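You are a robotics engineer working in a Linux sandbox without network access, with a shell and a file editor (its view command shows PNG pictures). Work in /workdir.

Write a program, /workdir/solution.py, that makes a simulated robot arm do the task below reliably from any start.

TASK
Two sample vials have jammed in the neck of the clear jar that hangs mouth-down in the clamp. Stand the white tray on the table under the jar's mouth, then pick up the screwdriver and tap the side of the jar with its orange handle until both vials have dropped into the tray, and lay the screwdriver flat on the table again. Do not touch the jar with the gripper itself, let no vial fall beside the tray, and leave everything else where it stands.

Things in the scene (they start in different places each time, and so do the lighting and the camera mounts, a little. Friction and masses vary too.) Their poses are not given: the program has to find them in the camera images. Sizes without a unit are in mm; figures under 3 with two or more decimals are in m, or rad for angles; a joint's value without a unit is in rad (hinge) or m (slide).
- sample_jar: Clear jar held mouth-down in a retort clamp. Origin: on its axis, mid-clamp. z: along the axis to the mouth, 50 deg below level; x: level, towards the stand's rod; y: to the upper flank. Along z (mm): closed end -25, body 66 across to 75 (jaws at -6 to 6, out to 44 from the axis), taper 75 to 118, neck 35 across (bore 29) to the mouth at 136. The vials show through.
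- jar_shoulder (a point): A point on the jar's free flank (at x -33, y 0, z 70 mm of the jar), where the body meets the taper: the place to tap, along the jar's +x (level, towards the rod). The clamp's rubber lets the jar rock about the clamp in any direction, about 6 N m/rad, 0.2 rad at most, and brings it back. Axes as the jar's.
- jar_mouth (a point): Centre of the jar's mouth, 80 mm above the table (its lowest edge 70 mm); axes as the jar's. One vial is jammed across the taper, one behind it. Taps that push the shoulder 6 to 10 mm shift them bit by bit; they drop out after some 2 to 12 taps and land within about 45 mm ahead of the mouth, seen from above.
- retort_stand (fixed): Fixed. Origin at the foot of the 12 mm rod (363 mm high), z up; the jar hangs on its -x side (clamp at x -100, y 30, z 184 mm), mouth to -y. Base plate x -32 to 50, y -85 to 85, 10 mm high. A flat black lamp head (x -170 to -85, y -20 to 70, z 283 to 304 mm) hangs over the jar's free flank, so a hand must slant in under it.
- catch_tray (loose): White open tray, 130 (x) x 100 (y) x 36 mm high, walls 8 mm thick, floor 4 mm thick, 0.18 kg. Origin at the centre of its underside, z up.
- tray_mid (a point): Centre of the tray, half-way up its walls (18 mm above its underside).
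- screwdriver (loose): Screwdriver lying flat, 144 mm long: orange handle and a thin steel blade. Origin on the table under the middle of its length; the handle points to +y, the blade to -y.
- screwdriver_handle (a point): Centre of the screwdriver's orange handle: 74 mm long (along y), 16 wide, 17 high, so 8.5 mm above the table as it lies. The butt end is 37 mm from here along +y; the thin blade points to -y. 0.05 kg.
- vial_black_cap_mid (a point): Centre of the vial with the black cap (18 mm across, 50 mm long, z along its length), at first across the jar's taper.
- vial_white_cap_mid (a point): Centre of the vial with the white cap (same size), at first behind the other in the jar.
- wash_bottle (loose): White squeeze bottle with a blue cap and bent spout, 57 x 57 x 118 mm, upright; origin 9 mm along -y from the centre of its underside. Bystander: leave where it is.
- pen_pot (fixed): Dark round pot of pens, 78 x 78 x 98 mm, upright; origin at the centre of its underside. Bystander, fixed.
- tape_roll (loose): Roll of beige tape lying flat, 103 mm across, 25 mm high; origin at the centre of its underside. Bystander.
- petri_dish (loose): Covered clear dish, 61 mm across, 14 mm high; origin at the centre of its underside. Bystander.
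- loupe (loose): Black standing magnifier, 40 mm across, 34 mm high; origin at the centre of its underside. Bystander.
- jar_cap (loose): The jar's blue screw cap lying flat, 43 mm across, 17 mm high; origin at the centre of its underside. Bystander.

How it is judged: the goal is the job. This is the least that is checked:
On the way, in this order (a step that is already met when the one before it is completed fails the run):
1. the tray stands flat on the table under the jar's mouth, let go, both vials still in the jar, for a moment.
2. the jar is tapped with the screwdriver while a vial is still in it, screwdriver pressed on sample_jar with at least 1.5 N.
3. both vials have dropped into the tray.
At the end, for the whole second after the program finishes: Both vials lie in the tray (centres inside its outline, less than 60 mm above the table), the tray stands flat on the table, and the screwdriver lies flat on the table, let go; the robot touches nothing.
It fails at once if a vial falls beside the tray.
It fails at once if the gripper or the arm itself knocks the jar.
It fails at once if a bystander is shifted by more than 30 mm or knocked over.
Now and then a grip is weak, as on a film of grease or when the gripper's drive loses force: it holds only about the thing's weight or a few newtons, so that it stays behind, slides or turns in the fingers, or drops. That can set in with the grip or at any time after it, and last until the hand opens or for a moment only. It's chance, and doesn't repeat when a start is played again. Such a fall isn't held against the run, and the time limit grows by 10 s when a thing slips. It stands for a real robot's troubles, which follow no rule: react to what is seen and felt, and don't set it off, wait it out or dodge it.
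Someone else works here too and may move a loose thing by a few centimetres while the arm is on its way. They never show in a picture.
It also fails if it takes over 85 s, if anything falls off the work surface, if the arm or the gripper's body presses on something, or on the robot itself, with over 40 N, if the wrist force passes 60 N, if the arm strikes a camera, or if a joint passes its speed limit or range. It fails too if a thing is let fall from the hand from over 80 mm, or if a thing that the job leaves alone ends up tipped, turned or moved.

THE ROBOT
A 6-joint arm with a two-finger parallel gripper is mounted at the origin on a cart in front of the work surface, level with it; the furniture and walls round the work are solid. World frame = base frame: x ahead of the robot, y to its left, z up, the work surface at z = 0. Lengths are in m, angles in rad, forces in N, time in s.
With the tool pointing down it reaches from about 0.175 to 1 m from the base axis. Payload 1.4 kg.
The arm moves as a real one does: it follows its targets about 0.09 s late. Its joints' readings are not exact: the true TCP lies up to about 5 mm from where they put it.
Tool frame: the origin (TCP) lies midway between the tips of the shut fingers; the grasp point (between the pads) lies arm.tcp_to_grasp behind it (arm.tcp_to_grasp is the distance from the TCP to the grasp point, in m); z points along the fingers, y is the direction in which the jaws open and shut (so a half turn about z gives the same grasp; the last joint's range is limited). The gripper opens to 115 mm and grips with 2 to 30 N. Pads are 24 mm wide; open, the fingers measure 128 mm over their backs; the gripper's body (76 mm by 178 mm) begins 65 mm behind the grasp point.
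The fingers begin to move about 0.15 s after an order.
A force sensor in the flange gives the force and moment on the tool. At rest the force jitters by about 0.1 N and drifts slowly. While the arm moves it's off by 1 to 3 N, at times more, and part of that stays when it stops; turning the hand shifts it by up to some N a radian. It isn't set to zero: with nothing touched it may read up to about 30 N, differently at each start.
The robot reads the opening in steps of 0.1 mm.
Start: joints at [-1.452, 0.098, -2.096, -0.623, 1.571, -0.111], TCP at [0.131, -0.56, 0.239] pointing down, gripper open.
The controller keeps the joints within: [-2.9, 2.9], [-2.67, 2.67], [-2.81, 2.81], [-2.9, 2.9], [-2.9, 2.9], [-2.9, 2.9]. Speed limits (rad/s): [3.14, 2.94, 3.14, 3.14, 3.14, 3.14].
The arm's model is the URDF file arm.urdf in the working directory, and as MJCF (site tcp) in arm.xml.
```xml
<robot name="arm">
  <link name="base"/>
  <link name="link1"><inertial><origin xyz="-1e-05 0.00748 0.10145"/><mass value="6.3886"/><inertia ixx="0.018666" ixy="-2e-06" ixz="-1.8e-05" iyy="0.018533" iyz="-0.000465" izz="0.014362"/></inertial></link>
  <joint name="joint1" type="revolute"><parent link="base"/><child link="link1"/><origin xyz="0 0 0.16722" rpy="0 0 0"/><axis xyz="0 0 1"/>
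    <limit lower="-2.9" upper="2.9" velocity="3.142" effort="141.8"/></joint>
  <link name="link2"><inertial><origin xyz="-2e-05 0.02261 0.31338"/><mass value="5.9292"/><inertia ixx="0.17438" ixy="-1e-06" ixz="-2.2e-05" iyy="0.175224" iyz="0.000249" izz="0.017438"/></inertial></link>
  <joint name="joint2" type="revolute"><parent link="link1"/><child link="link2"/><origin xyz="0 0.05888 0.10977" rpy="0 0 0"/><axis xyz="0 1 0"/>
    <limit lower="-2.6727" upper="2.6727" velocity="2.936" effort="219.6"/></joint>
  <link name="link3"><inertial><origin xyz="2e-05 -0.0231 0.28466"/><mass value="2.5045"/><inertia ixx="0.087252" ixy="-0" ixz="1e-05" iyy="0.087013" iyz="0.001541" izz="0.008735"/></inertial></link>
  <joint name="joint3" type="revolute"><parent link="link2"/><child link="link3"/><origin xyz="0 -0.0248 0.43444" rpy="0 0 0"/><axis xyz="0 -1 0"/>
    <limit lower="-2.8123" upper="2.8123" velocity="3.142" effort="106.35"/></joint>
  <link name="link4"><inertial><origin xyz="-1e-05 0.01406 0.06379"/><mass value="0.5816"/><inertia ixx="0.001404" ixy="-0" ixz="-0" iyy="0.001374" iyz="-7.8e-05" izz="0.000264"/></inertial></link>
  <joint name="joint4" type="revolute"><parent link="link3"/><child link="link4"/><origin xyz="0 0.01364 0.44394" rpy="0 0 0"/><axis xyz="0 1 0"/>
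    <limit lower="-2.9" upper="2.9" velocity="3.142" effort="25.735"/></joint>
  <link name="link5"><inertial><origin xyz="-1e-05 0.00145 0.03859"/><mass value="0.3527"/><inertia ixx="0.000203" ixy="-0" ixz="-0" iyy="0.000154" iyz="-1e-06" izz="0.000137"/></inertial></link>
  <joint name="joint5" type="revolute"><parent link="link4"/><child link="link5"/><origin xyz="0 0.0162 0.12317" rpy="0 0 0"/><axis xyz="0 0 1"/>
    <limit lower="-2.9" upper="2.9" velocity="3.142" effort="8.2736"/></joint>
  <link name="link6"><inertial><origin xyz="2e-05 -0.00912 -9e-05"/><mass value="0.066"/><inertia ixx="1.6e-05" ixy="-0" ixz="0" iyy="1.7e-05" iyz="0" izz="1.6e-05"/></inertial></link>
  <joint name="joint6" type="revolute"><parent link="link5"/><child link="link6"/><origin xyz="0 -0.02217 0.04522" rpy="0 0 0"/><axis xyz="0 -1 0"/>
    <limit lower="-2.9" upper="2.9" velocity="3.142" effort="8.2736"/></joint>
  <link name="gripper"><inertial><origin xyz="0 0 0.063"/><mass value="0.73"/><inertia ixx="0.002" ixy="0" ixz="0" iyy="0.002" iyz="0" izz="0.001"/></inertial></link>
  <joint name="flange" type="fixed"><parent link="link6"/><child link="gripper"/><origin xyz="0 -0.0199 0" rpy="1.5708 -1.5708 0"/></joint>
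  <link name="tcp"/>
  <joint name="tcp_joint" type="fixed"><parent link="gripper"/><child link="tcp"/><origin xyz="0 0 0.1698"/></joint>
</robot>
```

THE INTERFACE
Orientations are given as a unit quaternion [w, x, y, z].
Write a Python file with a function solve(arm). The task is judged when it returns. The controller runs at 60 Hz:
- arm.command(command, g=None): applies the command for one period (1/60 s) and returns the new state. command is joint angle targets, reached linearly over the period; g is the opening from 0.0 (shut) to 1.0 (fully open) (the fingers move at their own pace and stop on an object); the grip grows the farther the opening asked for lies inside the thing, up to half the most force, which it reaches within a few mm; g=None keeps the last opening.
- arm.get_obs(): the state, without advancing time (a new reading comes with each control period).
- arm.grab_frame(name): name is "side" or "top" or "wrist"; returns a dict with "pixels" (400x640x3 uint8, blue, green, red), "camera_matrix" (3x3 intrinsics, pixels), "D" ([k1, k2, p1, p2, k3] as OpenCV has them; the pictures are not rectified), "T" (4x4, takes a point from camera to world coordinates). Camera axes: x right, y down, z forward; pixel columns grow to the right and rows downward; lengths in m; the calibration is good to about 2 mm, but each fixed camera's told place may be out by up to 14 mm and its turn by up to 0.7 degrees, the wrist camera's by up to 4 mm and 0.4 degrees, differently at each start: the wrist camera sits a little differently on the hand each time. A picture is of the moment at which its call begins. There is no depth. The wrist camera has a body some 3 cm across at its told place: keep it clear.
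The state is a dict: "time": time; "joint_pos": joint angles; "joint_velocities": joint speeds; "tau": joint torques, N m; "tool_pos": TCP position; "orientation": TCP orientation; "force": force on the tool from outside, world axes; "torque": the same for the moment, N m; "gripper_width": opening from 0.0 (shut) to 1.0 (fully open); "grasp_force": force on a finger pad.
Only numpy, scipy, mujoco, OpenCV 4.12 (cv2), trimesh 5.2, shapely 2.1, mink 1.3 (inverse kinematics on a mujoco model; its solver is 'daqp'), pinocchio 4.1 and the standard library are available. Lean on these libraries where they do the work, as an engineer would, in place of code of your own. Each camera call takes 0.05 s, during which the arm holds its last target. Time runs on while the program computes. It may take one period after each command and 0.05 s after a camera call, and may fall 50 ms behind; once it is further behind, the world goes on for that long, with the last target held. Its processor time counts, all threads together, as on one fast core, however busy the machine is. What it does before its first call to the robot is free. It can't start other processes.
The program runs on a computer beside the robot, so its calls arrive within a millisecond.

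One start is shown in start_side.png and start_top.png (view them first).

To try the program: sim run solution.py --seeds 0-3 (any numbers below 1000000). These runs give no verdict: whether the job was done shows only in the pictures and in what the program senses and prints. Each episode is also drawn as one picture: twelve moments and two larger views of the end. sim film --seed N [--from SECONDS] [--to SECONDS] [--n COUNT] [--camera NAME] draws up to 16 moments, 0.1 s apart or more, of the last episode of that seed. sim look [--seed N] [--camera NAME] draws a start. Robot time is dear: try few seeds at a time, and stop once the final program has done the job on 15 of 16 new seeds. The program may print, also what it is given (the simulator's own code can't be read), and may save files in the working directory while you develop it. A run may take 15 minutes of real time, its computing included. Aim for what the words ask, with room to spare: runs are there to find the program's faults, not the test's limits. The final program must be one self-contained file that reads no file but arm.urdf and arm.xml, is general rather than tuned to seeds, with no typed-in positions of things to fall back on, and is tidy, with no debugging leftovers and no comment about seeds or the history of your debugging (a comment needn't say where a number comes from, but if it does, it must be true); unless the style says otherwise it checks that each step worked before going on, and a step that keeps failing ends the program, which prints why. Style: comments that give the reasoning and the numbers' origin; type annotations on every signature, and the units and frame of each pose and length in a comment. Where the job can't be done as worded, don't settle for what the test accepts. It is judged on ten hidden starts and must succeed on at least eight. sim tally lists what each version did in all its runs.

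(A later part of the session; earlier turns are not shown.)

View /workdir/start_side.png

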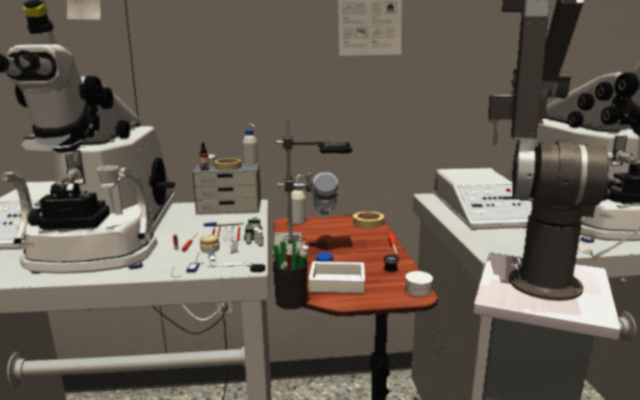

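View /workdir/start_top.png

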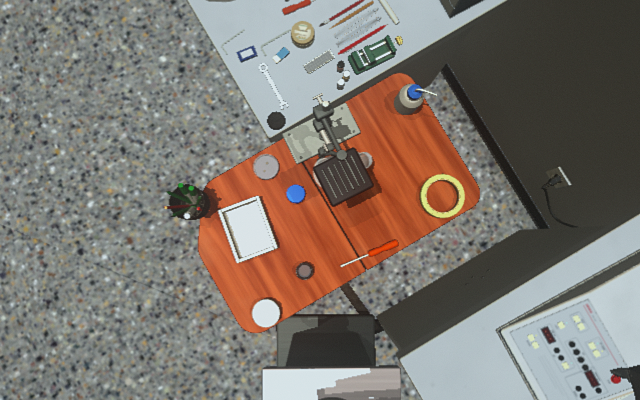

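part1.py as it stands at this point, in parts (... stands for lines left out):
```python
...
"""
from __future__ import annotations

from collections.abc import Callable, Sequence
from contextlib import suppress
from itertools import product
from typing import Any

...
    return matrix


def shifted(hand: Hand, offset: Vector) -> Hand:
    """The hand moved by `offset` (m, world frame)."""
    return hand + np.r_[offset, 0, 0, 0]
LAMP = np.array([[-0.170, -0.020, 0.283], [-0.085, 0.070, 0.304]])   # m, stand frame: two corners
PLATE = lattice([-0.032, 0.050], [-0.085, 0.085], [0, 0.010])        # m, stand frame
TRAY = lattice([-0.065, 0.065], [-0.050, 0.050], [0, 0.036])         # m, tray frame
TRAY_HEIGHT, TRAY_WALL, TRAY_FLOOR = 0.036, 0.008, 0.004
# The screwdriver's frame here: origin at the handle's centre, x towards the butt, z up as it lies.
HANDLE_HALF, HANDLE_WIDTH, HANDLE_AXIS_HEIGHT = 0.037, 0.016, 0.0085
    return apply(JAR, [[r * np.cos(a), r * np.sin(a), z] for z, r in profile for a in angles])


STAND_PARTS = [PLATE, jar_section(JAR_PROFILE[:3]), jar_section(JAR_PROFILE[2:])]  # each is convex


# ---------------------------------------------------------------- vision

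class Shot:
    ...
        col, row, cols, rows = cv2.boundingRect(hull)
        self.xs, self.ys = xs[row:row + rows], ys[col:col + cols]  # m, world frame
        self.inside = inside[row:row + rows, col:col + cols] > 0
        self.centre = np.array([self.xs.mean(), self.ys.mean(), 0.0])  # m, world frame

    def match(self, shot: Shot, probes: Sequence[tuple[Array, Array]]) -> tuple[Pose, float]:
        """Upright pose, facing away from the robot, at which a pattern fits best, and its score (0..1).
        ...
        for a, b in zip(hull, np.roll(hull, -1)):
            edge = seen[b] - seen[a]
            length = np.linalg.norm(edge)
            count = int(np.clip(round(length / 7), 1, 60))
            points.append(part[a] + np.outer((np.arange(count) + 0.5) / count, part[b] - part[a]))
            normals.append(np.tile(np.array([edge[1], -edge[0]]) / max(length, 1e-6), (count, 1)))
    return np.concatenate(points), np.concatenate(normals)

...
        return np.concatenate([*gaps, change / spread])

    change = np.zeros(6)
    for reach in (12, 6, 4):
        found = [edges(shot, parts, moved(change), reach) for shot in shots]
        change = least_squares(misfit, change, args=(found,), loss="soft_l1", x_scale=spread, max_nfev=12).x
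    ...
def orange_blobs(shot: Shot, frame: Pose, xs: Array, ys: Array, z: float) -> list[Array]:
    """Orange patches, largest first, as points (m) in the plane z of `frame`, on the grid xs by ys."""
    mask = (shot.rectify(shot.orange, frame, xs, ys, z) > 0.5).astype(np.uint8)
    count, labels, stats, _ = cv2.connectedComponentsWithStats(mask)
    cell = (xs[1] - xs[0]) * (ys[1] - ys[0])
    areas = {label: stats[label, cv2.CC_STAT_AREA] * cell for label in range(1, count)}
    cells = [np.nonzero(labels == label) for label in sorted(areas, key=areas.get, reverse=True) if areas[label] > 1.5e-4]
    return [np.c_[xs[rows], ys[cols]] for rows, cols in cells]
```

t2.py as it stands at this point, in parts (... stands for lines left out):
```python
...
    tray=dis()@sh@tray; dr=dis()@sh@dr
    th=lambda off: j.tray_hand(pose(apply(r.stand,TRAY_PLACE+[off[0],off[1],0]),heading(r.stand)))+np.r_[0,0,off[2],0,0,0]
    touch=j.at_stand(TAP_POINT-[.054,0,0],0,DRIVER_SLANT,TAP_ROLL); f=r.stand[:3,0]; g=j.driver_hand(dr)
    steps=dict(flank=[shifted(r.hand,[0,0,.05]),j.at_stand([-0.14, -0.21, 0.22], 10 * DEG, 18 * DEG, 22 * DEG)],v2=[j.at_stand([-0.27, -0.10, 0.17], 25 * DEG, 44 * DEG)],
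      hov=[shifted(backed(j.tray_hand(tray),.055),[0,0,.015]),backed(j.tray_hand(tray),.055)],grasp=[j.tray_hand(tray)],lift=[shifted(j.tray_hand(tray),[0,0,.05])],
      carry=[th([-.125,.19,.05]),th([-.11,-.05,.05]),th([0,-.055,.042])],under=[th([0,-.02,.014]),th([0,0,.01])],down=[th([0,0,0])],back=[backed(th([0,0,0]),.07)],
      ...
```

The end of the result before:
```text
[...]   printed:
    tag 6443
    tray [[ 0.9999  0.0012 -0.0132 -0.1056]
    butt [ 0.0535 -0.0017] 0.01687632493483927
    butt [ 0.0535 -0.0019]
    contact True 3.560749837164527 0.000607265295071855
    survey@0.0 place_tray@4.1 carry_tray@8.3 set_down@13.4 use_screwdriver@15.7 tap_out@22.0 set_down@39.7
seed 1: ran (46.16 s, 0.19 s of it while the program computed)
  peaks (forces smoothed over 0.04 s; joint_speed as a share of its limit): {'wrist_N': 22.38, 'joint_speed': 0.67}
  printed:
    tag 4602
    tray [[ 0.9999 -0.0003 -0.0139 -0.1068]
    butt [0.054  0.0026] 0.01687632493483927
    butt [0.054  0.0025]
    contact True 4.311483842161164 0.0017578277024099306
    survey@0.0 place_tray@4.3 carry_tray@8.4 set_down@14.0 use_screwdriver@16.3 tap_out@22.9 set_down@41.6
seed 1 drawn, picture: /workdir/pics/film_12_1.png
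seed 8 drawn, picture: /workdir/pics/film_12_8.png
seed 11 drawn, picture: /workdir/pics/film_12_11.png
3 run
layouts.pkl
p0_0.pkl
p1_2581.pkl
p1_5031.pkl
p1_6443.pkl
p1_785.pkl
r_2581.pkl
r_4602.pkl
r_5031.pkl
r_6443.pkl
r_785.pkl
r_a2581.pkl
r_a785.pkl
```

```bash
cd /workdir; python z.py a2581 a785 5031 6443 4602
```

View /workdir/a.png

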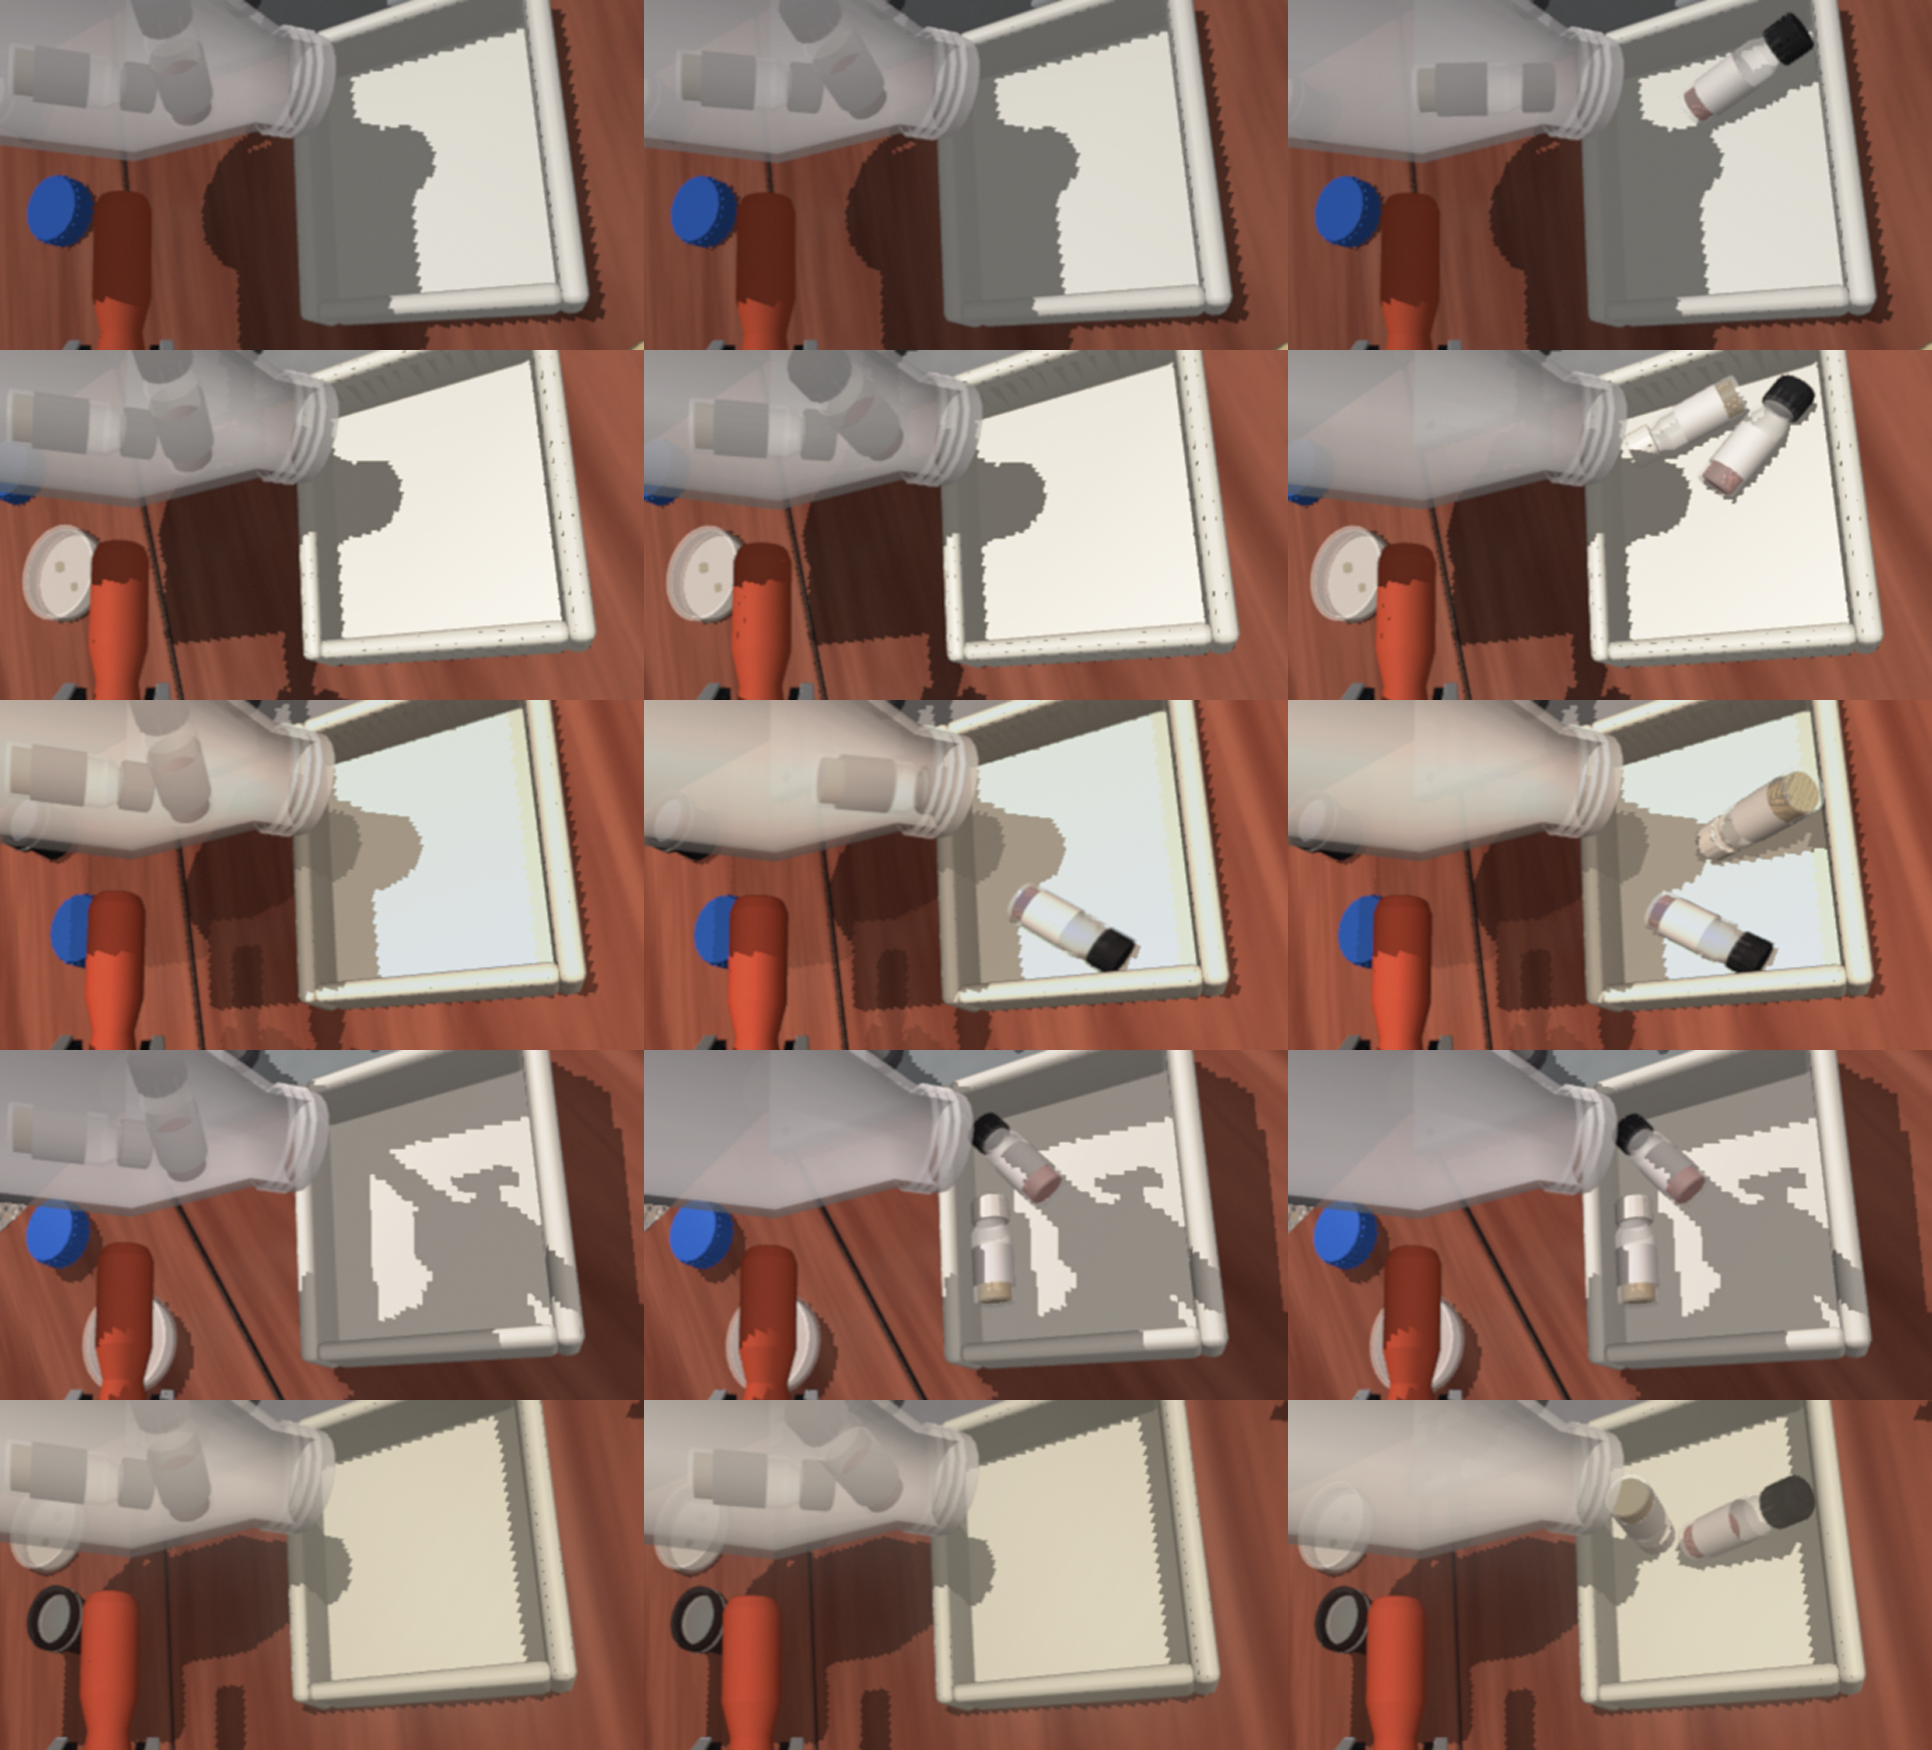

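```bash
cd /workdir; cat > t4.py <<'E'
from solution import *
import pickle,sys
from t1 import d
np.set_printoptions(precision=1,suppress=True,linewidth=170)
def taper(shot,stand):
    mask=np.zeros(shot.grey.shape,np.uint8)
    pts=shot.project(apply(stand,jar_section(np.array([[.066,.022],[.085,.020],[.108,.011]]))))
    cv2.fillConvexPoly(mask,cv2.convexHull(pts.astype(np.int32)),1); mask[:6]=0
    g=np.log(cv2.GaussianBlur(shot.grey,(0,0),1.2))
    e=np.hypot(*np.gradient(g))*100
    return e[mask>0],mask,e
ims=[]
for t in sys.argv[1:]:
    D=pickle.load(open(f'd/r_{t}.pkl','rb')); fr=[Shot(f[2]) for f in D['fr'] if f[3]=='tap_out'][2:]; S=D['stand']
    print(t)
    R=[taper(s,S) for s in fr]
    for p in (90,95,98): print(p,np.array([np.percentile(r[0],p) for r in R])*10)
    tr=S@pose(TRAY_PLACE)
    for s in (fr[0],fr[-1]):
        T,n=refine([s],[TRAY],align([s],[TRAY],tr,.032,12*DEG),.03); print(d(np.linalg.inv(S)@T),n)
    T,n=refine([fr[0]],STAND_PARTS,S,.001); print('stand',d(np.linalg.inv(S)@T),n)
    ims.append(np.hstack([np.clip(R[i][2]*100+R[i][1]*40,0,255)[:200,200:].astype('u1') for i in (0,len(fr)*2//3,-1)]))
cv2.imwrite('a.png',np.vstack(ims))
E
python t4.py a2581 a785 5031 6443 4602
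```

View /workdir/a.png

```text
a2581
90 [29.4 29.6 30.1 30.2 30.6 32.9 33.5 33.2 34.1 24.9]
95 [45.1 45.8 45.8 46.2 46.4 47.4 48.4 47.3 48.8 39.4]
98 [56.3 56.5 57.5 57.4 57.6 58.5 58.7 58.1 59.9 58. ]
(array([-112.5,  -83.1,    0.3]), 0.2, 0.7) 78
(array([-112.5,  -83.3,    0.2]), 0.1, 0.5) 78
stand (array([ 1.9,  2.2, -0.6]), -0.8, 0.0) 44
a785
90 [31.1 31.2 31.6 31.5 32.  36.2 36.9  8.4  8.5  8.4]
95 [45.9 45.9 46.1 46.3 47.4 50.5 50.9  9.4  9.5  9.5]
98 [56.5 56.3 57.4 58.  58.5 61.4 60.9 11.4 11.4 11.5]
(array([-108.9,  -85.4,    1.6]), -0.0, 0.9) 77
(array([-108.9,  -85.3,    1.4]), -0.0, 1.1) 77
stand (array([ 2. ,  1. , -0.6]), -0.7, 0.0) 37
5031
90 [32.5 31.8 31.8 31.7 30.8 34.7 33.8 18.1 11.  11.1 11.1]
95 [46.8 46.8 46.5 46.6 46.8 50.2 48.9 24.5 13.1 13.1 13.1]
98 [61.1 62.5 61.8 61.8 61.  62.8 64.  42.4 15.6 15.7 15.6]
(array([-106.2,  -83.1,    1.1]), 0.1, 0.7) 75
(array([-106.2,  -83.1,    1.2]), 0.1, 0.9) 75
stand (array([ 1.2,  2.9, -0.3]), -0.9, 0.0) 35
6443
90 [21.9 22.3 22.1 25.   9.1  8.9  9.   9.   9.1  9.1  9.1]
95 [37.8 38.1 37.9 40.8 11.3 11.1 11.2 11.3 11.2 11.1 11.3]
98 [51.6 52.6 53.  55.  12.8 12.8 12.9 12.8 12.8 12.8 12.8]
(array([-108.9,  -82.8,   -2. ]), -0.2, 0.6) 75
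(array([-108.9,  -82.9,   -1.7]), -0.2, 0.6) 77
stand (array([-0.2,  4.1, -0.4]), -0.3, 0.0) 26
4602
90 [23.2 22.7 23.2 22.8 22.8 24.1 25.5 26.  17.9  9.2  9.2]
95 [36.  36.1 36.  36.2 35.6 38.  40.  38.8 32.5 11.2 11.3]
98 [52.5 51.9 52.5 51.5 51.7 52.6 53.4 51.6 50.3 12.5 12.5]
(array([-105.4,  -79.9,    1.2]), 0.3, 1.8) 69
(array([-105.4,  -80.5,    0.9]), 0.1, 1.7) 70
stand (array([ 2.6,  2.9, -0.5]), -0.4, 0.0) 32
```

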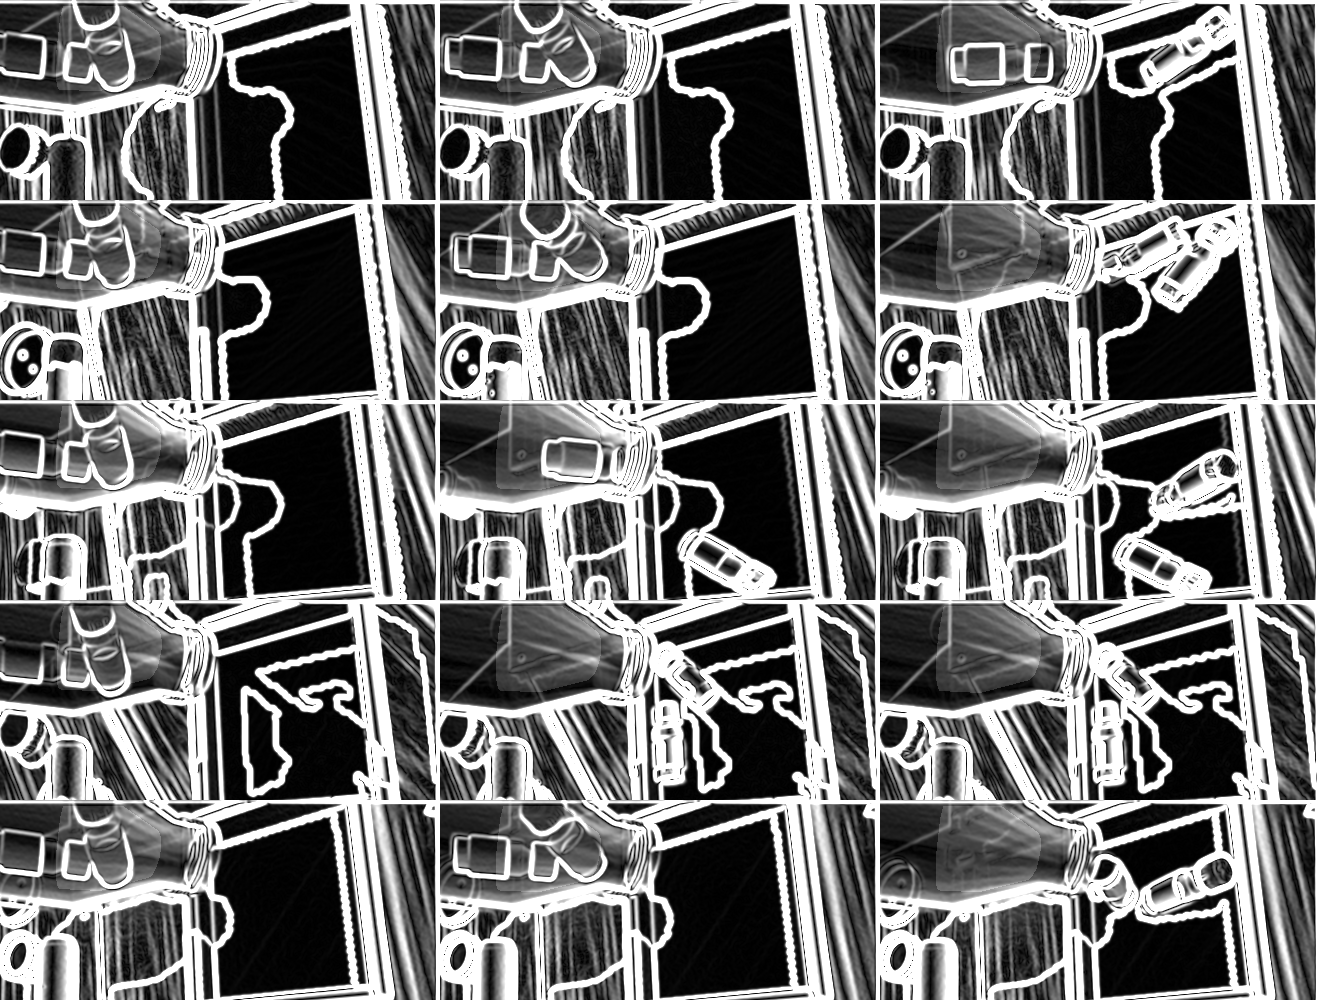

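```bash
cd /workdir; python - <<'E'
s=open('part1.py').read()
s=s.replace('''def shifted(hand''','''def hand_of(tool: Pose) -> Hand:
    """The hand that has the given tool frame (world frame); the inverse of `tool_pose`."""
    yaw, roll, pitch = Rotation.from_matrix(tool[:3, :3] @ np.diag([1.0, -1.0, -1.0])).as_euler("ZXY")
    return np.r_[tool[:3, 3], yaw, -pitch, roll]


def levelled(frame: Pose) -> Pose:
    """The pose (world frame) stood upright on the table, with the same place and heading."""
    return pose([*frame[:2, 3], 0], heading(frame))


def shifted(hand''')
s=s.replace("for reach in (12, 6, 4):","for reach in (16, 10, 6, 4):")
s+='''

def lies_on_bare_table(shot: Shot, driver: Pose) -> bool:
    """Whether there is table on both sides of the screwdriver, so that it rests on nothing else."""
    beside = shot.rectify(shot.table, driver, np.arange(-0.065, HANDLE_HALF, 0.003), np.array([-0.013, 0.013]), -0.004)
    return bool(beside.mean() > 0.8)


def region(shot: Shot, points: Array) -> Array:
    """Mask of the pixels within the outline of `points` (m, world frame), less the picture's rim."""
    mask = np.zeros(shot.grey.shape, np.uint8)
    cv2.fillConvexPoly(mask, cv2.convexHull(shot.project(points).astype(np.int32)), 1)
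    return np.pad(mask[6:-6, 6:-6] > 0, 6)


def brightness(shot: Shot) -> Array:
    """Smoothed logarithm of the grey value: its differences do not depend on how bright the light is."""
    return np.log(cv2.GaussianBlur(shot.grey, (0, 0), 1.2))


def taper_contrast(shot: Shot, stand: Pose) -> float:
    """Strength of the sharpest edges seen in the jar's taper, as relative change of brightness per px.

    In trial pictures from the tapping pose it was 0.04 or more with a vial, 0.016 or less without.
    """
    slope = np.hypot(*np.gradient(brightness(shot)))
    return float(np.percentile(slope[region(shot, apply(stand, TAPER_CORE))], 98))


def changed_share(before: Shot, after: Shot, points: Array) -> float:
    """Share of the outline of `points` (m, world frame) that looks different in two shots from one pose."""
    change = np.abs(brightness(after) - brightness(before))
    return float(np.mean(change[region(after, points)] > 0.08))
'''
s=s.replace("jar_section(JAR_PROFILE[2:])]  # each is convex\n","""jar_section(JAR_PROFILE[2:])]  # each is convex
# Where vials show in the jar: well inside the taper's outline, and short of the neck's thread.
TAPER_CORE = jar_section(np.array([[0.066, 0.022], [0.085, 0.020], [0.108, 0.011]]))
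""")
s=s.replace("TRAY_HEIGHT, TRAY_WALL, TRAY_FLOOR = 0.036, 0.008, 0.004","TRAY_HEIGHT, TRAY_WALL = 0.036, 0.008\nTRAY_INSIDE = lattice([-0.057, 0.057], [-0.042, 0.042], [0.004, 0.030])  # m, tray frame")
open('part1.py','w').write(s)

s=open('part2.py').read()
s=s.replace("recent = [0.0] * 3","recent = [0.0]").replace("np.mean(recent[-3:])","np.mean(recent[-2:])")
s=s.replace('''        # The arm lags its target by 0.09 s: take that much back, so that it stops where it is.
        self.move(shifted(self.hand, -0.09 * speed * direction), ramp=0.04)''','''        # The arm lags its target by 0.09 s and noticing takes two periods: take that much back.
        self.move(shifted(self.hand, -0.12 * speed * direction), ramp=0.04)''')
s=s.replace("the fingers opened to 55 mm","the fingers half open")
a=s.index("# ---------------------------------------------------------------- the job")
s=s[:a]+'''# ---------------------------------------------------------------- the job

# The tray's place in the stand's frame (m). The vials land 0 to 45 mm ahead of the mouth, so its
# centre lies 25 mm ahead; 7 mm to the side keeps its end wall 10 mm off the base plate.
TRAY_PLACE = np.array([MOUTH[0] - 0.007, MOUTH[1] - 0.025, 0.0])
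# The tray is held by the end wall nearer to the robot. The hand leans away from the jar in that
# wall's plane, so the pads lie flat on it and the gripper's body stays ahead of the mouth. The
# greater slants are for a tray that stands too far under the jar.
TRAY_SLANTS = np.array([17, 30, 42]) * DEG
TRAY_GRIP_HEIGHT = 0.015                       # m, the TCP above the tray's underside
TRAY_OPENING = 0.045                           # m
CARRY_HEIGHT = 0.052                           # m, clear of the tallest low bystander (34 mm)
# The screwdriver is held by the blade end of its handle and taps with the butt, so the push runs
# along its axis and cannot twist it out of the pads. Slant and roll keep hand and camera off the lamp.
DRIVER_SLANT, TAP_ROLL = 25 * DEG, 32 * DEG
DRIVER_REACH = 0.054                           # m, from the TCP to the butt
DRIVER_OPENING = 0.046                         # m
TIP_CORNER = 0.012 * np.sin(DRIVER_SLANT)      # m, by which a corner of the 24 mm pad lies below the TCP
# The butt is aimed 3 mm short of the shoulder point, so that it stays off the sloping taper.
TAP_POINT = apply(JAR, [-0.033, 0, 0.067])     # m, stand frame
JAR_STIFFNESS = 6 / 0.067 ** 2                 # N/m there, from the clamp's 6 N m/rad
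# Arm and grip give under the load: in trials this stroke pressed with some 11 N, which by the
# stiffness above is a push of about 8 mm, the middle of the 6 to 10 mm that shift the vials.
TAP_STROKE = 0.0115                            # m, ordered beyond first contact
TAP_GAP = 0.016                                # m, the run-up
MAX_TAPS = 30                                  # 2 to 12 should do
MAX_SETBACKS = 4                               # per step


class Job:
    """The task's steps. Each checks its result and raises Setback, with the hand empty, if it failed."""

    def __init__(self, arm: Any) -> None:
        self.robot = Robot(arm)
        top = Shot(arm.grab_frame("top"))
        self.table = TableMap(top)
        self.robot.stand = spot_stand(self.table, top)
        # Last known poses, world frame; None when a thing has to be sought again.
        self.tray: Pose | None = None
        self.driver: Pose | None = None
        self.driver_home: Hand | None = None  # the first grip on the screwdriver: a free place for it
        self.first_look: Shot | None = None   # jar and tray from the tapping pose, before any tap
        self.taps = 0
        self.surveyed = self.tray_placed = self.vials_out = self.driver_down = False
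        self.note_loose_things(top)

    def run(self) -> None:
        """Do whichever step is still open until none is; raise Setback if one keeps failing."""
        setbacks: Counter[str] = Counter()
        while not (self.vials_out and self.driver_down):
            step = (self.survey if not self.surveyed else
                    self.place_tray if not self.tray_placed else self.use_screwdriver)
            try:
                step()
            except Setback as reason:
                setbacks[step.__name__] += 1
                if setbacks[step.__name__] >= MAX_SETBACKS or self.taps >= MAX_TAPS:
                    raise
                print(f"Setback at {self.robot.state['time']:.0f} s: {reason}.")
        print(f"Done after {self.taps} taps: the vials are in the tray and the screwdriver is laid down.")

    @property
    def stand(self) -> Pose:
        """The stand's pose, world frame."""
        return self.robot.stand

    def at_stand(self, xyz: Vector, yaw: float, slant: float, roll: float = 0.0) -> Hand:
        """The hand with TCP (m) and yaw (rad) given in the stand's frame."""
        return hand_in(self.stand, xyz, yaw, slant, roll)

    # ------------------------------------------------------------ getting about and looking

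    def travel(self, *goals: Hand, opening: float | None = None) -> None:
        """Pass through `goals`, by way of the free space in front of the stand if the direct way is blocked."""
        for front in (None, -0.27, -0.30):  # m, the detour's x in the stand's frame
            detour = []
            for hand in (self.robot.hand, goals[0]) if front else ():
                x, y, z = apply(np.linalg.inv(self.stand), hand[:3])
                spot = [min(x, front), np.clip(y, -0.15, 0.15), max(z, 0.07)]
                # Upright, since a hand slanted outwards folds the elbow against its limit.
                detour.append(np.r_[apply(self.stand, spot), hand[3], 0, 0])
            with suppress(Setback):
                self.robot.move(*detour, *goals, opening=opening)
                return
        raise Setback("the hand has no free way past the jar and the lamp")

    def note_loose_things(self, shot: Shot) -> None:
        """Remember where a picture of the whole table shows tray and screwdriver, as far as it does."""
        with suppress(Setback):
            self.tray = spot_tray(self.table, shot)
        with suppress(Setback):
            self.driver = find_screwdriver(self.table, shot)

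    def search(self) -> Shot:
        """Look for tray and screwdriver with the wrist camera, from high above the table."""
        self.travel(self.at_stand([-0.28, 0.03, 0.33], 0, 15 * DEG), opening=FULL_OPENING)
        shot = self.robot.look()
        self.note_loose_things(shot)
        return shot

    def survey(self) -> None:
        """Measure the stand from two sides with the wrist camera, which is more exact than the top one."""
        robot = self.robot
        self.travel(shifted(robot.hand, [0, 0, 0.05]), self.at_stand([-0.14, -0.21, 0.22], 10 * DEG, 18 * DEG, 22 * DEG))
        shots = [robot.look()]
        self.travel(self.at_stand([-0.26, -0.11, 0.17], 30 * DEG, 42 * DEG))
        shots.append(robot.look())
        stand, support = refine(shots, STAND_PARTS, align(shots, STAND_PARTS, self.stand, 0.036, 9 * DEG), 0.001)
        if support < 40:
            raise Setback("the outline of the jar and its stand could not be fitted")
        # The top camera's error is much the same for the loose things as for the stand.
        correction = pose([*(stand[:2, 3] - self.stand[:2, 3]), 0])
        self.tray, self.driver = (None if thing is None else correction @ thing for thing in (self.tray, self.driver))
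        robot.stand = levelled(stand)
        self.surveyed = True

    def close_in(self, thing: Pose, hand_for: Callable[[Pose], Hand], measure: Callable[[Shot, Pose], Pose],
                 opening: float) -> Pose:
        """Hover 55 mm short of the grip until two looks agree, since someone may have moved the thing."""
        hover = backed(hand_for(thing), 0.055)
        self.travel(shifted(hover, [0, 0, 0.015]), hover, opening=opening)
        thing = measure(self.robot.look(), thing)
        for _ in range(4):
            self.travel(backed(hand_for(thing), 0.055))
            last, thing = thing, measure(self.robot.look(0.2), thing)
            if np.linalg.norm(thing[:2, 3] - last[:2, 3]) < 0.006:
                return thing
        raise Setback("the thing to be gripped does not keep still")

    def holding(self) -> bool:
        """Whether there is anything between the shut fingers."""
        return self.robot.width() > 0.002

    def set_down(self, height: float, opening: float) -> None:
        """Lower what is held until it bears, which should be at TCP height `height` (m); let go and withdraw."""
        robot = self.robot
        if self.holding():
            if robot.hand[2] > height + 0.014:
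                robot.feel(np.r_[robot.hand[:2], height + 0.007, robot.hand[3:]], 0.045, 8.0)
            robot.feel(np.r_[robot.hand[:2], height - 0.005, robot.hand[3:]], 0.015, 4.0)
        robot.wait(0.5, opening)
        robot.move(backed(robot.hand, max(0.08 - robot.hand[2], 0.01)), ramp=0.4)

    # ------------------------------------------------------------ tray

    def fit_tray(self, shot: Shot, guess: Pose, span: float = 0.048) -> Pose:
        """The tray's pose (world frame), sought within `span` (m) of `guess`."""
        tray, support = refine([shot], [TRAY], align([shot], [TRAY], guess, span, 12 * DEG), 0.03)
        if support < 35:
            raise Setback("the tray's outline could not be fitted")
        return tray

    def tray_is_placed(self, tray: Pose, slack: float) -> bool:
        """Whether the tray stands flat, within `slack` (m) of its place and about square to the stand."""
        local = np.linalg.inv(self.stand) @ tray
        return bool(np.linalg.norm(local[:2, 3] - TRAY_PLACE[:2]) < slack
                    and abs(heading(local)) < 15 * DEG and tilt(local) < 5 * DEG)

    def tray_hand(self, tray: Pose) -> Hand:
        """The hand that grips the tray's near wall, with the least slant that keeps clear of the jar."""
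        if tilt(tray) < 4 * DEG:  # within the error of measurement: it is not leaning on anything
            tray = levelled(tray)
        hands = []
        for slant in TRAY_SLANTS:
            # At the rim, the inner finger's edge stays 7 mm off the side wall, which is at y = -42 mm.
            along = -0.035 + (TRAY_HEIGHT - TRAY_GRIP_HEIGHT) * np.tan(slant) + 0.012 / np.cos(slant)
            grip = np.array([TRAY[0, 0] + TRAY_WALL / 2, along, TRAY_GRIP_HEIGHT, 90 * DEG, slant, 0])
            hands.append(hand_of(tray @ tool_pose(grip)))
        return hands[int(np.argmax([min(self.robot.clearance(hand), 0.012) for hand in hands]))]

    def place_tray(self) -> None:
        """Carry the tray under the jar's mouth, let go and check how it stands."""
        robot = self.robot
        if self.tray is None:
            self.search()
        tray, self.tray = self.tray, None
        if tray is None:
            raise Setback("the tray is not in sight")
        tray = self.close_in(tray, self.tray_hand, self.fit_tray, TRAY_OPENING)
        if not self.tray_is_placed(tray, 0.008):
            grasp = self.tray_hand(tray)
            robot.move(backed(grasp, 0.034), ramp=0.3)
            if robot.feel(grasp, 0.04, 6.0):
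                robot.move(backed(grasp, 0.07))
                raise Setback("a finger landed on the tray's rim")
            held = np.linalg.inv(tool_pose(grasp)) @ (tray if tilt(tray) >= 4 * DEG else levelled(tray))
            try:
                self.carry_tray(held)
            finally:
                expected = levelled(tool_pose(robot.hand) @ held)
                self.set_down(TRAY_GRIP_HEIGHT, TRAY_OPENING)
                with suppress(Setback):
                    self.tray = self.fit_tray(robot.look(), expected)
        else:
            self.tray = tray
        if self.tray is None or not self.tray_is_placed(self.tray, 0.010):
            raise Setback("the tray does not stand where it should")
        self.tray_placed = True

    def held_tray(self, expected: Pose) -> Pose:
        """The tray's pose in the tool frame, measured. Raises Setback if it is not about as `expected`."""
        shot = self.robot.look(0.2)
        tool = self.robot.tool()
        tray, support = refine([shot], [TRAY], align([shot], [TRAY], tool @ expected, 0.008, 3 * DEG), 0.05)
        if support < 25 or np.linalg.norm(tray[:3, 3] - (tool @ expected)[:3, 3]) > 0.014 or tilt(tray) > 7 * DEG:
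            raise Setback("the tray slipped in the fingers")
        return np.linalg.inv(tool) @ tray

    def carry_tray(self, held: Pose) -> None:
        """Grip the tray (`held`: its pose in the tool frame) and bring it to just above its place."""
        robot = self.robot
        width = robot.grip()
        if abs(width - TRAY_WALL) > 0.003:
            raise Setback("the fingers did not close on the tray's wall")
        level = hand_of(np.linalg.inv(held))  # the hand that holds the tray level, in the tray's frame
        start = levelled(tool_pose(robot.hand) @ held)
        periods = count(1)

        def slipping() -> bool:
            # A tray that swings down prises the pads apart, and one that drops lets them shut.
            if abs(robot.width() - width) > 0.002:
                return True
            if next(periods) % 20:
                return False
            # One that turns between the pads shows table colour where its rim should be.
            shot = robot.look(0)
            rim = apply(robot.tool() @ held, border(TRAY[0], TRAY[-1], TRAY_HEIGHT, -TRAY_WALL / 2))
            return bool(np.nanmean(sample(shot.table, shot.project(rim))) > 0.2)

        def carry(*goals: Hand, speed: float) -> None:
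            if robot.move(*goals, speed=speed, until=slipping):
                raise Setback("the tray slipped in the fingers")

        def hand_for(tray: Pose, height: float) -> Hand:
            """The hand that holds the tray `height` (m) above the upright pose `tray` (world frame)."""
            x, y, _, yaw = hand_of(np.linalg.inv(held))[:4]
            return hand_in(tray, [x, y, TRAY_GRIP_HEIGHT + height], yaw, *level[4:])

        def by_place(x: float, y: float, height: float) -> Hand:
            """The hand that holds the tray at an offset (m, stand frame) from its place."""
            return hand_for(self.stand @ pose(TRAY_PLACE + [x, y, 0]), height)

        offset = apply(np.linalg.inv(self.stand), start[:3, 3]) - TRAY_PLACE
        if np.linalg.norm(offset) < 0.07:
            carry(hand_for(start, 0.014), speed=0.1)
            held = self.held_tray(held)
        else:
            lifted = hand_for(start, CARRY_HEIGHT)
            carry(lifted, speed=0.15)
            held = self.held_tray(held)
            # Round the front of the jar to a point ahead of the mouth, then down under it (70 mm high).
            way = [by_place(x, y, CARRY_HEIGHT) for x, y in ((-0.125, 0.19), (-0.110, -0.050)) if y < offset[1]]
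            ahead = by_place(0, -0.055, CARRY_HEIGHT - 0.008)
            try:
                carry(*way, ahead, speed=0.25)
            except Setback:
                # Things lie under the way, so a tray still in the hand goes to whichever end is nearer.
                if self.holding():
                    robot.move(min(lifted, ahead, key=lambda end: np.linalg.norm((end - robot.hand)[:2])), speed=0.2)
                raise
            held = self.held_tray(held)
            carry(by_place(0, -0.020, 0.016), speed=0.12)
        carry(by_place(0, 0, 0.010), speed=0.1)

    # ------------------------------------------------------------ screwdriver

    def driver_hand(self, driver: Pose) -> Hand:
        """The hand that grips the lying screwdriver, with a corner of a pad on the table.

        If the screwdriver lies close to the jar, the hand rolls about the handle to keep clear.
        """
        hands = []
        for roll in np.array([0, 6, -6, 12, -12, 18, -18]) * DEG:
            # The TCP's height (m) above the handle's axis; when rolled, one finger is the lower.
            rise = TIP_CORNER + (DRIVER_OPENING / 2 + 0.005) * abs(np.sin(roll)) - HANDLE_AXIS_HEIGHT
            hands.append(hand_in(driver, [HANDLE_HALF - DRIVER_REACH, -rise * np.tan(roll), rise], 0, DRIVER_SLANT, roll))
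        gaps = [min(self.robot.clearance(shifted(hand, [0, 0, z])) for z in (0, 0.04, 0.08)) for hand in hands]
        return hands[int(np.argmax(np.minimum(gaps, 0.018)))]

    def reach(self, shot: Shot) -> float:
        """How far (m) the butt of the held screwdriver is seen to lie ahead of the TCP; 0 if it is not seen."""
        handle = self.robot.tool() @ np.linalg.inv(tool_pose(np.array([0, 0, 0, 0, DRIVER_SLANT, 0])))
        blobs = orange_blobs(shot, handle, np.arange(0, 0.11, 0.0005), np.arange(-0.03, 0.03, 0.0005), 0.002)
        return float(np.percentile(blobs[0][:, 0], 99.5)) if blobs else 0.0

    def use_screwdriver(self) -> None:
        """Pick the screwdriver up, tap the vials out and lay it back, also if the tapping fails."""
        if self.driver is None:
            self.check_driver(self.search())
            if self.vials_out and self.driver_down:
                return
        driver, self.driver, self.driver_down = self.driver, None, False
        if driver is None:
            raise Setback("the screwdriver is not in sight")
        driver = self.close_in(driver, self.driver_hand, lambda shot, _: find_screwdriver(self.table, shot),
                               DRIVER_OPENING)
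        self.reach_down(self.driver_hand(driver))
        try:
            width = self.robot.grip()
            if abs(width - HANDLE_WIDTH) > 0.005:
                raise Setback("the fingers did not close on the screwdriver's handle")
            self.robot.move(shifted(self.robot.hand, [0, 0, 0.05]), speed=0.15, ramp=0.4)
            if not self.vials_out:
                self.tap_out(width)
        finally:
            self.lay_down()
        if not self.driver_down:
            raise Setback("the screwdriver is not seen lying on the bare table")

    def reach_down(self, grasp: Hand) -> None:
        """Lower the open fingers round the handle. It is only 17 mm high, so feel for the table."""
        robot = self.robot
        robot.move(backed(grasp, 0.034), ramp=0.3)
        if not robot.feel(shifted(grasp, [0, 0, 0.007]), 0.04, 6.0):
            robot.feel(shifted(grasp, [0, 0, -0.008]), 0.015, 3.0)
        if robot.hand[2] > grasp[2] + 0.008:
            robot.move(backed(grasp, 0.07))
            raise Setback("a finger landed on something beside the screwdriver")
        robot.move(shifted(robot.hand, [0, 0, 0.001]), ramp=0.1)
        if self.driver_home is None:
            self.driver_home = robot.hand

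    def lay_down(self) -> None:
        """Lay the screwdriver where it was first picked up, if it is still in the hand, and look at it."""
        robot, home = self.robot, self.driver_home
        if self.holding() and robot.hand[2] > home[2] + 0.03:
            # If it has slid in the fingers, allow for that, and carry it higher in case it has turned too.
            slide = np.clip(DRIVER_REACH - self.reach(robot.look(0.1)), -0.025, 0.025)
            home = shifted(home, slide * np.array([np.cos(home[3]), np.sin(home[3]), 0]))
            height = 0.035 if abs(slide) < 0.005 else 0.06
            clear = shifted(robot.hand, -0.04 * self.stand[:3, 0] if robot.hand[2] > 0.10 else [0, 0, 0])
            self.travel(clear, shifted(home, [0, 0, 0.07]), shifted(home, [0, 0, height]))
        self.set_down(home[2], DRIVER_OPENING)
        self.check_driver(robot.look())

    def check_driver(self, shot: Shot) -> None:
        """Note where the screwdriver lies, if the shot shows it, and whether it rests on the bare table."""
        with suppress(Setback):
            self.driver = find_screwdriver(self.table, shot)
            self.driver_down = lies_on_bare_table(shot, self.driver)

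    # ------------------------------------------------------------ tapping

    def tap_out(self, width: float) -> None:
        """Tap the jar until both vials lie in the tray. `width` (m) is the opening on the handle."""
        robot, forward = self.robot, self.stand[:3, 0]
        reach = self.reach(robot.look(0.2))

        def slipped() -> bool:
            return abs(robot.width() - width) > 0.002

        def check(shot: Shot) -> None:
            """A tap is only safe with the fingers well short of the jar and the tray beneath it."""
            if slipped() or abs(self.reach(shot) - reach) > 0.004:
                raise Setback("the screwdriver slipped in the fingers")
            self.tray, self.tray_placed = None, False
            self.tray = self.fit_tray(shot, self.stand @ pose(TRAY_PLACE), 0.032)
            if not self.tray_is_placed(self.tray, 0.015):
                raise Setback("the tray no longer stands under the jar's mouth")
            self.tray_placed = True

        if slipped() or abs(reach - DRIVER_REACH) > 0.010:
            raise Setback("the screwdriver slipped in the fingers")
        touch = self.at_stand(TAP_POINT - [reach, 0, 0], 0, DRIVER_SLANT, TAP_ROLL)
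        way = shifted(robot.hand, [0, 0, 0.03]), shifted(touch, -0.06 * forward), shifted(touch, -0.013 * forward)
        if robot.move(*way, speed=0.3, until=slipped):
            raise Setback("the screwdriver slipped in the fingers")
        check(robot.look())
        touch = self.find_contact(touch)
        robot.move(shifted(touch, -TAP_GAP * forward), ramp=0.25)
        shot = robot.look(0.4)
        self.first_look = self.first_look or shot
        # The jar must look empty before and after one more tap, which would dislodge a vial that was
        # overlooked. A contrast between the usual values for empty and full counts for less.
        evidence = 0.0
        while True:
            contrast = taper_contrast(shot, self.stand)
            evidence = evidence + (1 if contrast < 0.020 else 0.4) if contrast < 0.032 else 0
            if evidence >= 2 and changed_share(self.first_look, shot, apply(self.stand @ pose(TRAY_PLACE), TRAY_INSIDE)) > 0.04:
                self.vials_out = True
                return
            check(shot)
            if self.taps >= MAX_TAPS:
                raise Setback(f"after {MAX_TAPS} taps the vials are not seen to have dropped into the tray")
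            if self.tap(touch) < 5.0:  # N, less than half of a sound tap
                raise Setback("the screwdriver gives way instead of pushing the jar")
            shot = self.look_when_still(shot)

    def find_contact(self, guess: Hand) -> Hand:
        """Feel along the tapping direction for the hand at which the butt just meets the jar."""
        robot, forward = self.robot, self.stand[:3, 0]
        zero = robot.wait(0.1)
        if not robot.feel(shifted(guess, 0.012 * forward), 0.014, 3.0):
            raise Setback("the screwdriver did not meet the jar")
        pressed = (zero - robot.wait(0.2)) @ forward / JAR_STIFFNESS  # m, by which the jar has given
        return shifted(guess, ((robot.state["tool_pos"] - guess[:3]) @ forward - pressed) * forward)

    def tap(self, touch: Hand) -> float:
        """One brisk tap from the run-up through `touch` and back. Returns the peak force (N)."""
        robot, forward = self.robot, self.stand[:3, 0]
        zero = robot.wait(0.1)
        forces = []

        def too_hard() -> bool:
            forces.append((zero - robot.state["force"]) @ forward)
            return forces[-1] > 25

        robot.move(shifted(touch, TAP_STROKE * forward), speed=0.2, ramp=0.12, until=too_hard)
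        robot.move(shifted(touch, -TAP_GAP * forward), speed=0.2, ramp=0.12)
        self.taps += 1
        return float(max(forces))

    def look_when_still(self, last: Shot) -> Shot:
        """Look once the vials rest: a tap while one slides out could fling it past the tray."""
        taper = apply(self.stand, TAPER_CORE)
        for _ in range(5):
            shot = self.robot.look(0.4)
            if changed_share(last, shot, taper) < 0.08:
                break
            last = shot
        return shot


def solve(arm: Any) -> None:
    """Do the job; if a step keeps failing, say why and stop."""
    try:
        Job(arm).run()
    except Setback as reason:
        print(f"Giving up: {reason}.")
'''
s=s.replace('''        self.wait(settle)
        return Shot''','''        if settle:
            self.wait(settle)
        return Shot''').replace("count = int(max(distance / 0.01, turn / 0.05)) + 1","pieces = int(max(distance / 0.01, turn / 0.05)) + 1").replace("goal, count + 1)","goal, pieces + 1)").replace("distance / count / speed","distance / pieces / speed")
open('part2.py','w').write(s)
s=open('part1.py').read()
s=s.replace("from collections.abc","from collections import Counter\nfrom collections.abc").replace("import product","import count, product")
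s=s.replace("count = int(np.clip(round(length / 7), 1, 60))","pieces = int(np.clip(round(length / 7), 1, 60))").replace("(np.arange(count) + 0.5) / count","(np.arange(pieces) + 0.5) / pieces").replace("(count, 1)))","(pieces, 1)))").replace("    count, labels, stats","    total, labels, stats").replace("range(1, count)","range(1, total)")
s=s.replace("        self.centre = np.array([self.xs.mean(), self.ys.mean(), 0.0])  # m, world frame\n","")
open('part1.py','w').write(s)
E
sed -i "s/'overview')/'search','lay_down')/" rec.py
sed -i 's/\[-0.27, -0.10, 0.17\], 25 \* DEG, 44/[-0.26, -0.11, 0.17], 30 * DEG, 42/' t2.py
sh mk.sh; python t2.py | grep -v 'ok$'
cat > t5.py <<'E'
from solution import *
import pickle,sys
np.set_printoptions(precision=3,suppress=True,linewidth=170)
for t in sys.argv[1:]:
    D=pickle.load(open(f'd/r_{t}.pkl','rb')); fr=[Shot(f[2]) for f in D['fr'] if f[3] in('tap_out','look_when_still')][2:]; S=D['stand']
    print(t,'contrast',np.array([taper_contrast(s,S) for s in fr]))
    print(' taper',np.array([changed_share(a,b,apply(S,TAPER_CORE)) for a,b in zip(fr,fr[1:])]))
    print(' tray',np.array([changed_share(fr[0],b,apply(S@pose(TRAY_PLACE),TRAY_INSIDE)) for b in fr]))
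E
python t5.py a2581 a785 5031 6443 4602
```

```text
58 hov the hand would come too close to the jar or the lamp FAIL the hand has no free way past the jar and the lamp [0.45 0.11 0.06 1.88 0.52 0.  ] [0.697 0.023] 0.03490658503988659
flank  [ 0.14  -2.517 -0.187 -2.312 -1.191 -2.061  0.315  0.412]
v2     [ 0.095 -1.    -0.054 -2.715 -1.801 -2.304  0.192  0.27 ]
hov    [ 0.012 -1.883 -0.134 -2.769 -2.249 -2.304  0.167  0.228]
grasp  [ 0.007 -0.667 -0.021 -2.779 -2.286 -1.867  0.16   0.175]
lift   [ 0.015 -0.65  -0.022 -2.747 -2.26  -1.867  0.173  0.175]
carry  [ 0.014 -2.417 -0.186 -2.747 -2.636 -1.867  0.173  0.225]
under  [ 0.023 -0.7   -0.026 -2.257 -2.525 -1.848  0.378  0.246]
down   [ 0.016 -0.533 -0.007 -2.257 -2.474 -1.848  0.378  0.236]
back   [ 0.016 -0.7   -0.03  -2.255 -2.493 -1.848  0.378  0.236]
dhov   [ 0.011 -2.433 -0.229 -2.746 -2.493 -1.917  0.159  0.183]
dg     [ 0.011 -0.667 -0.025 -2.743 -1.558 -1.38   0.159  0.132]
dl     [ 0.019 -0.65  -0.025 -2.708 -1.5   -1.38   0.174  0.132]
totap  [ 0.019 -2.017 -0.157 -2.73  -1.5   -2.265  0.174  0.182]
tap    [ 0.017 -0.583 -0.013 -2.559 -0.954 -2.265  0.255  0.246]
ret    [ 0.017 -2.217 -0.149 -2.725 -1.5   -2.265  0.174  0.132]
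up     [ 0.011 -0.7   -0.028 -2.766 -1.574 -1.38   0.155  0.132]
over   [ 0.011 -1.633 -0.103 -2.777 -1.574 -1.775  0.155  0.197]
hov2   [ 0.019 -1.683 -0.109 -2.773 -2.249 -1.867  0.167  0.243]
a2581 contrast [0.056 0.057 0.058 0.057 0.058 0.058 0.059 0.058 0.06  0.058]
 taper [0.072 0.026 0.062 0.085 0.08  0.045 0.105 0.31  0.534]
 tray [0.    0.046 0.041 0.041 0.041 0.042 0.041 0.042 0.042 0.156]
a785 contrast [0.057 0.056 0.057 0.058 0.059 0.061 0.061 0.011 0.011 0.012]
 taper [0.052 0.017 0.053 0.104 0.159 0.302 0.558 0.    0.   ]
 tray [0.    0.05  0.043 0.044 0.044 0.043 0.042 0.209 0.196 0.192]
5031 contrast [0.061 0.063 0.062 0.062 0.061 0.063 0.064 0.042 0.016 0.016 0.016]
 taper [0.04  0.043 0.084 0.127 0.147 0.191 0.388 0.261 0.    0.   ]
 tray [0.    0.043 0.04  0.039 0.038 0.038 0.038 0.118 0.247 0.247 0.247]
6443 contrast [0.052 0.053 0.053 0.055 0.013 0.013 0.013 0.013 0.013 0.013 0.013]
 taper [0.048 0.047 0.195 0.376 0.    0.    0.    0.    0.    0.   ]
 tray [0.    0.048 0.085 0.029 0.191 0.18  0.212 0.179 0.212 0.181 0.212]
4602 contrast [0.052 0.052 0.052 0.051 0.052 0.053 0.053 0.052 0.05  0.012 0.012]
 taper [0.028 0.013 0.05  0.076 0.098 0.1   0.169 0.348 0.253 0.   ]
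 tray [0.    0.041 0.037 0.035 0.034 0.034 0.035 0.036 0.177 0.241 0.239]
```

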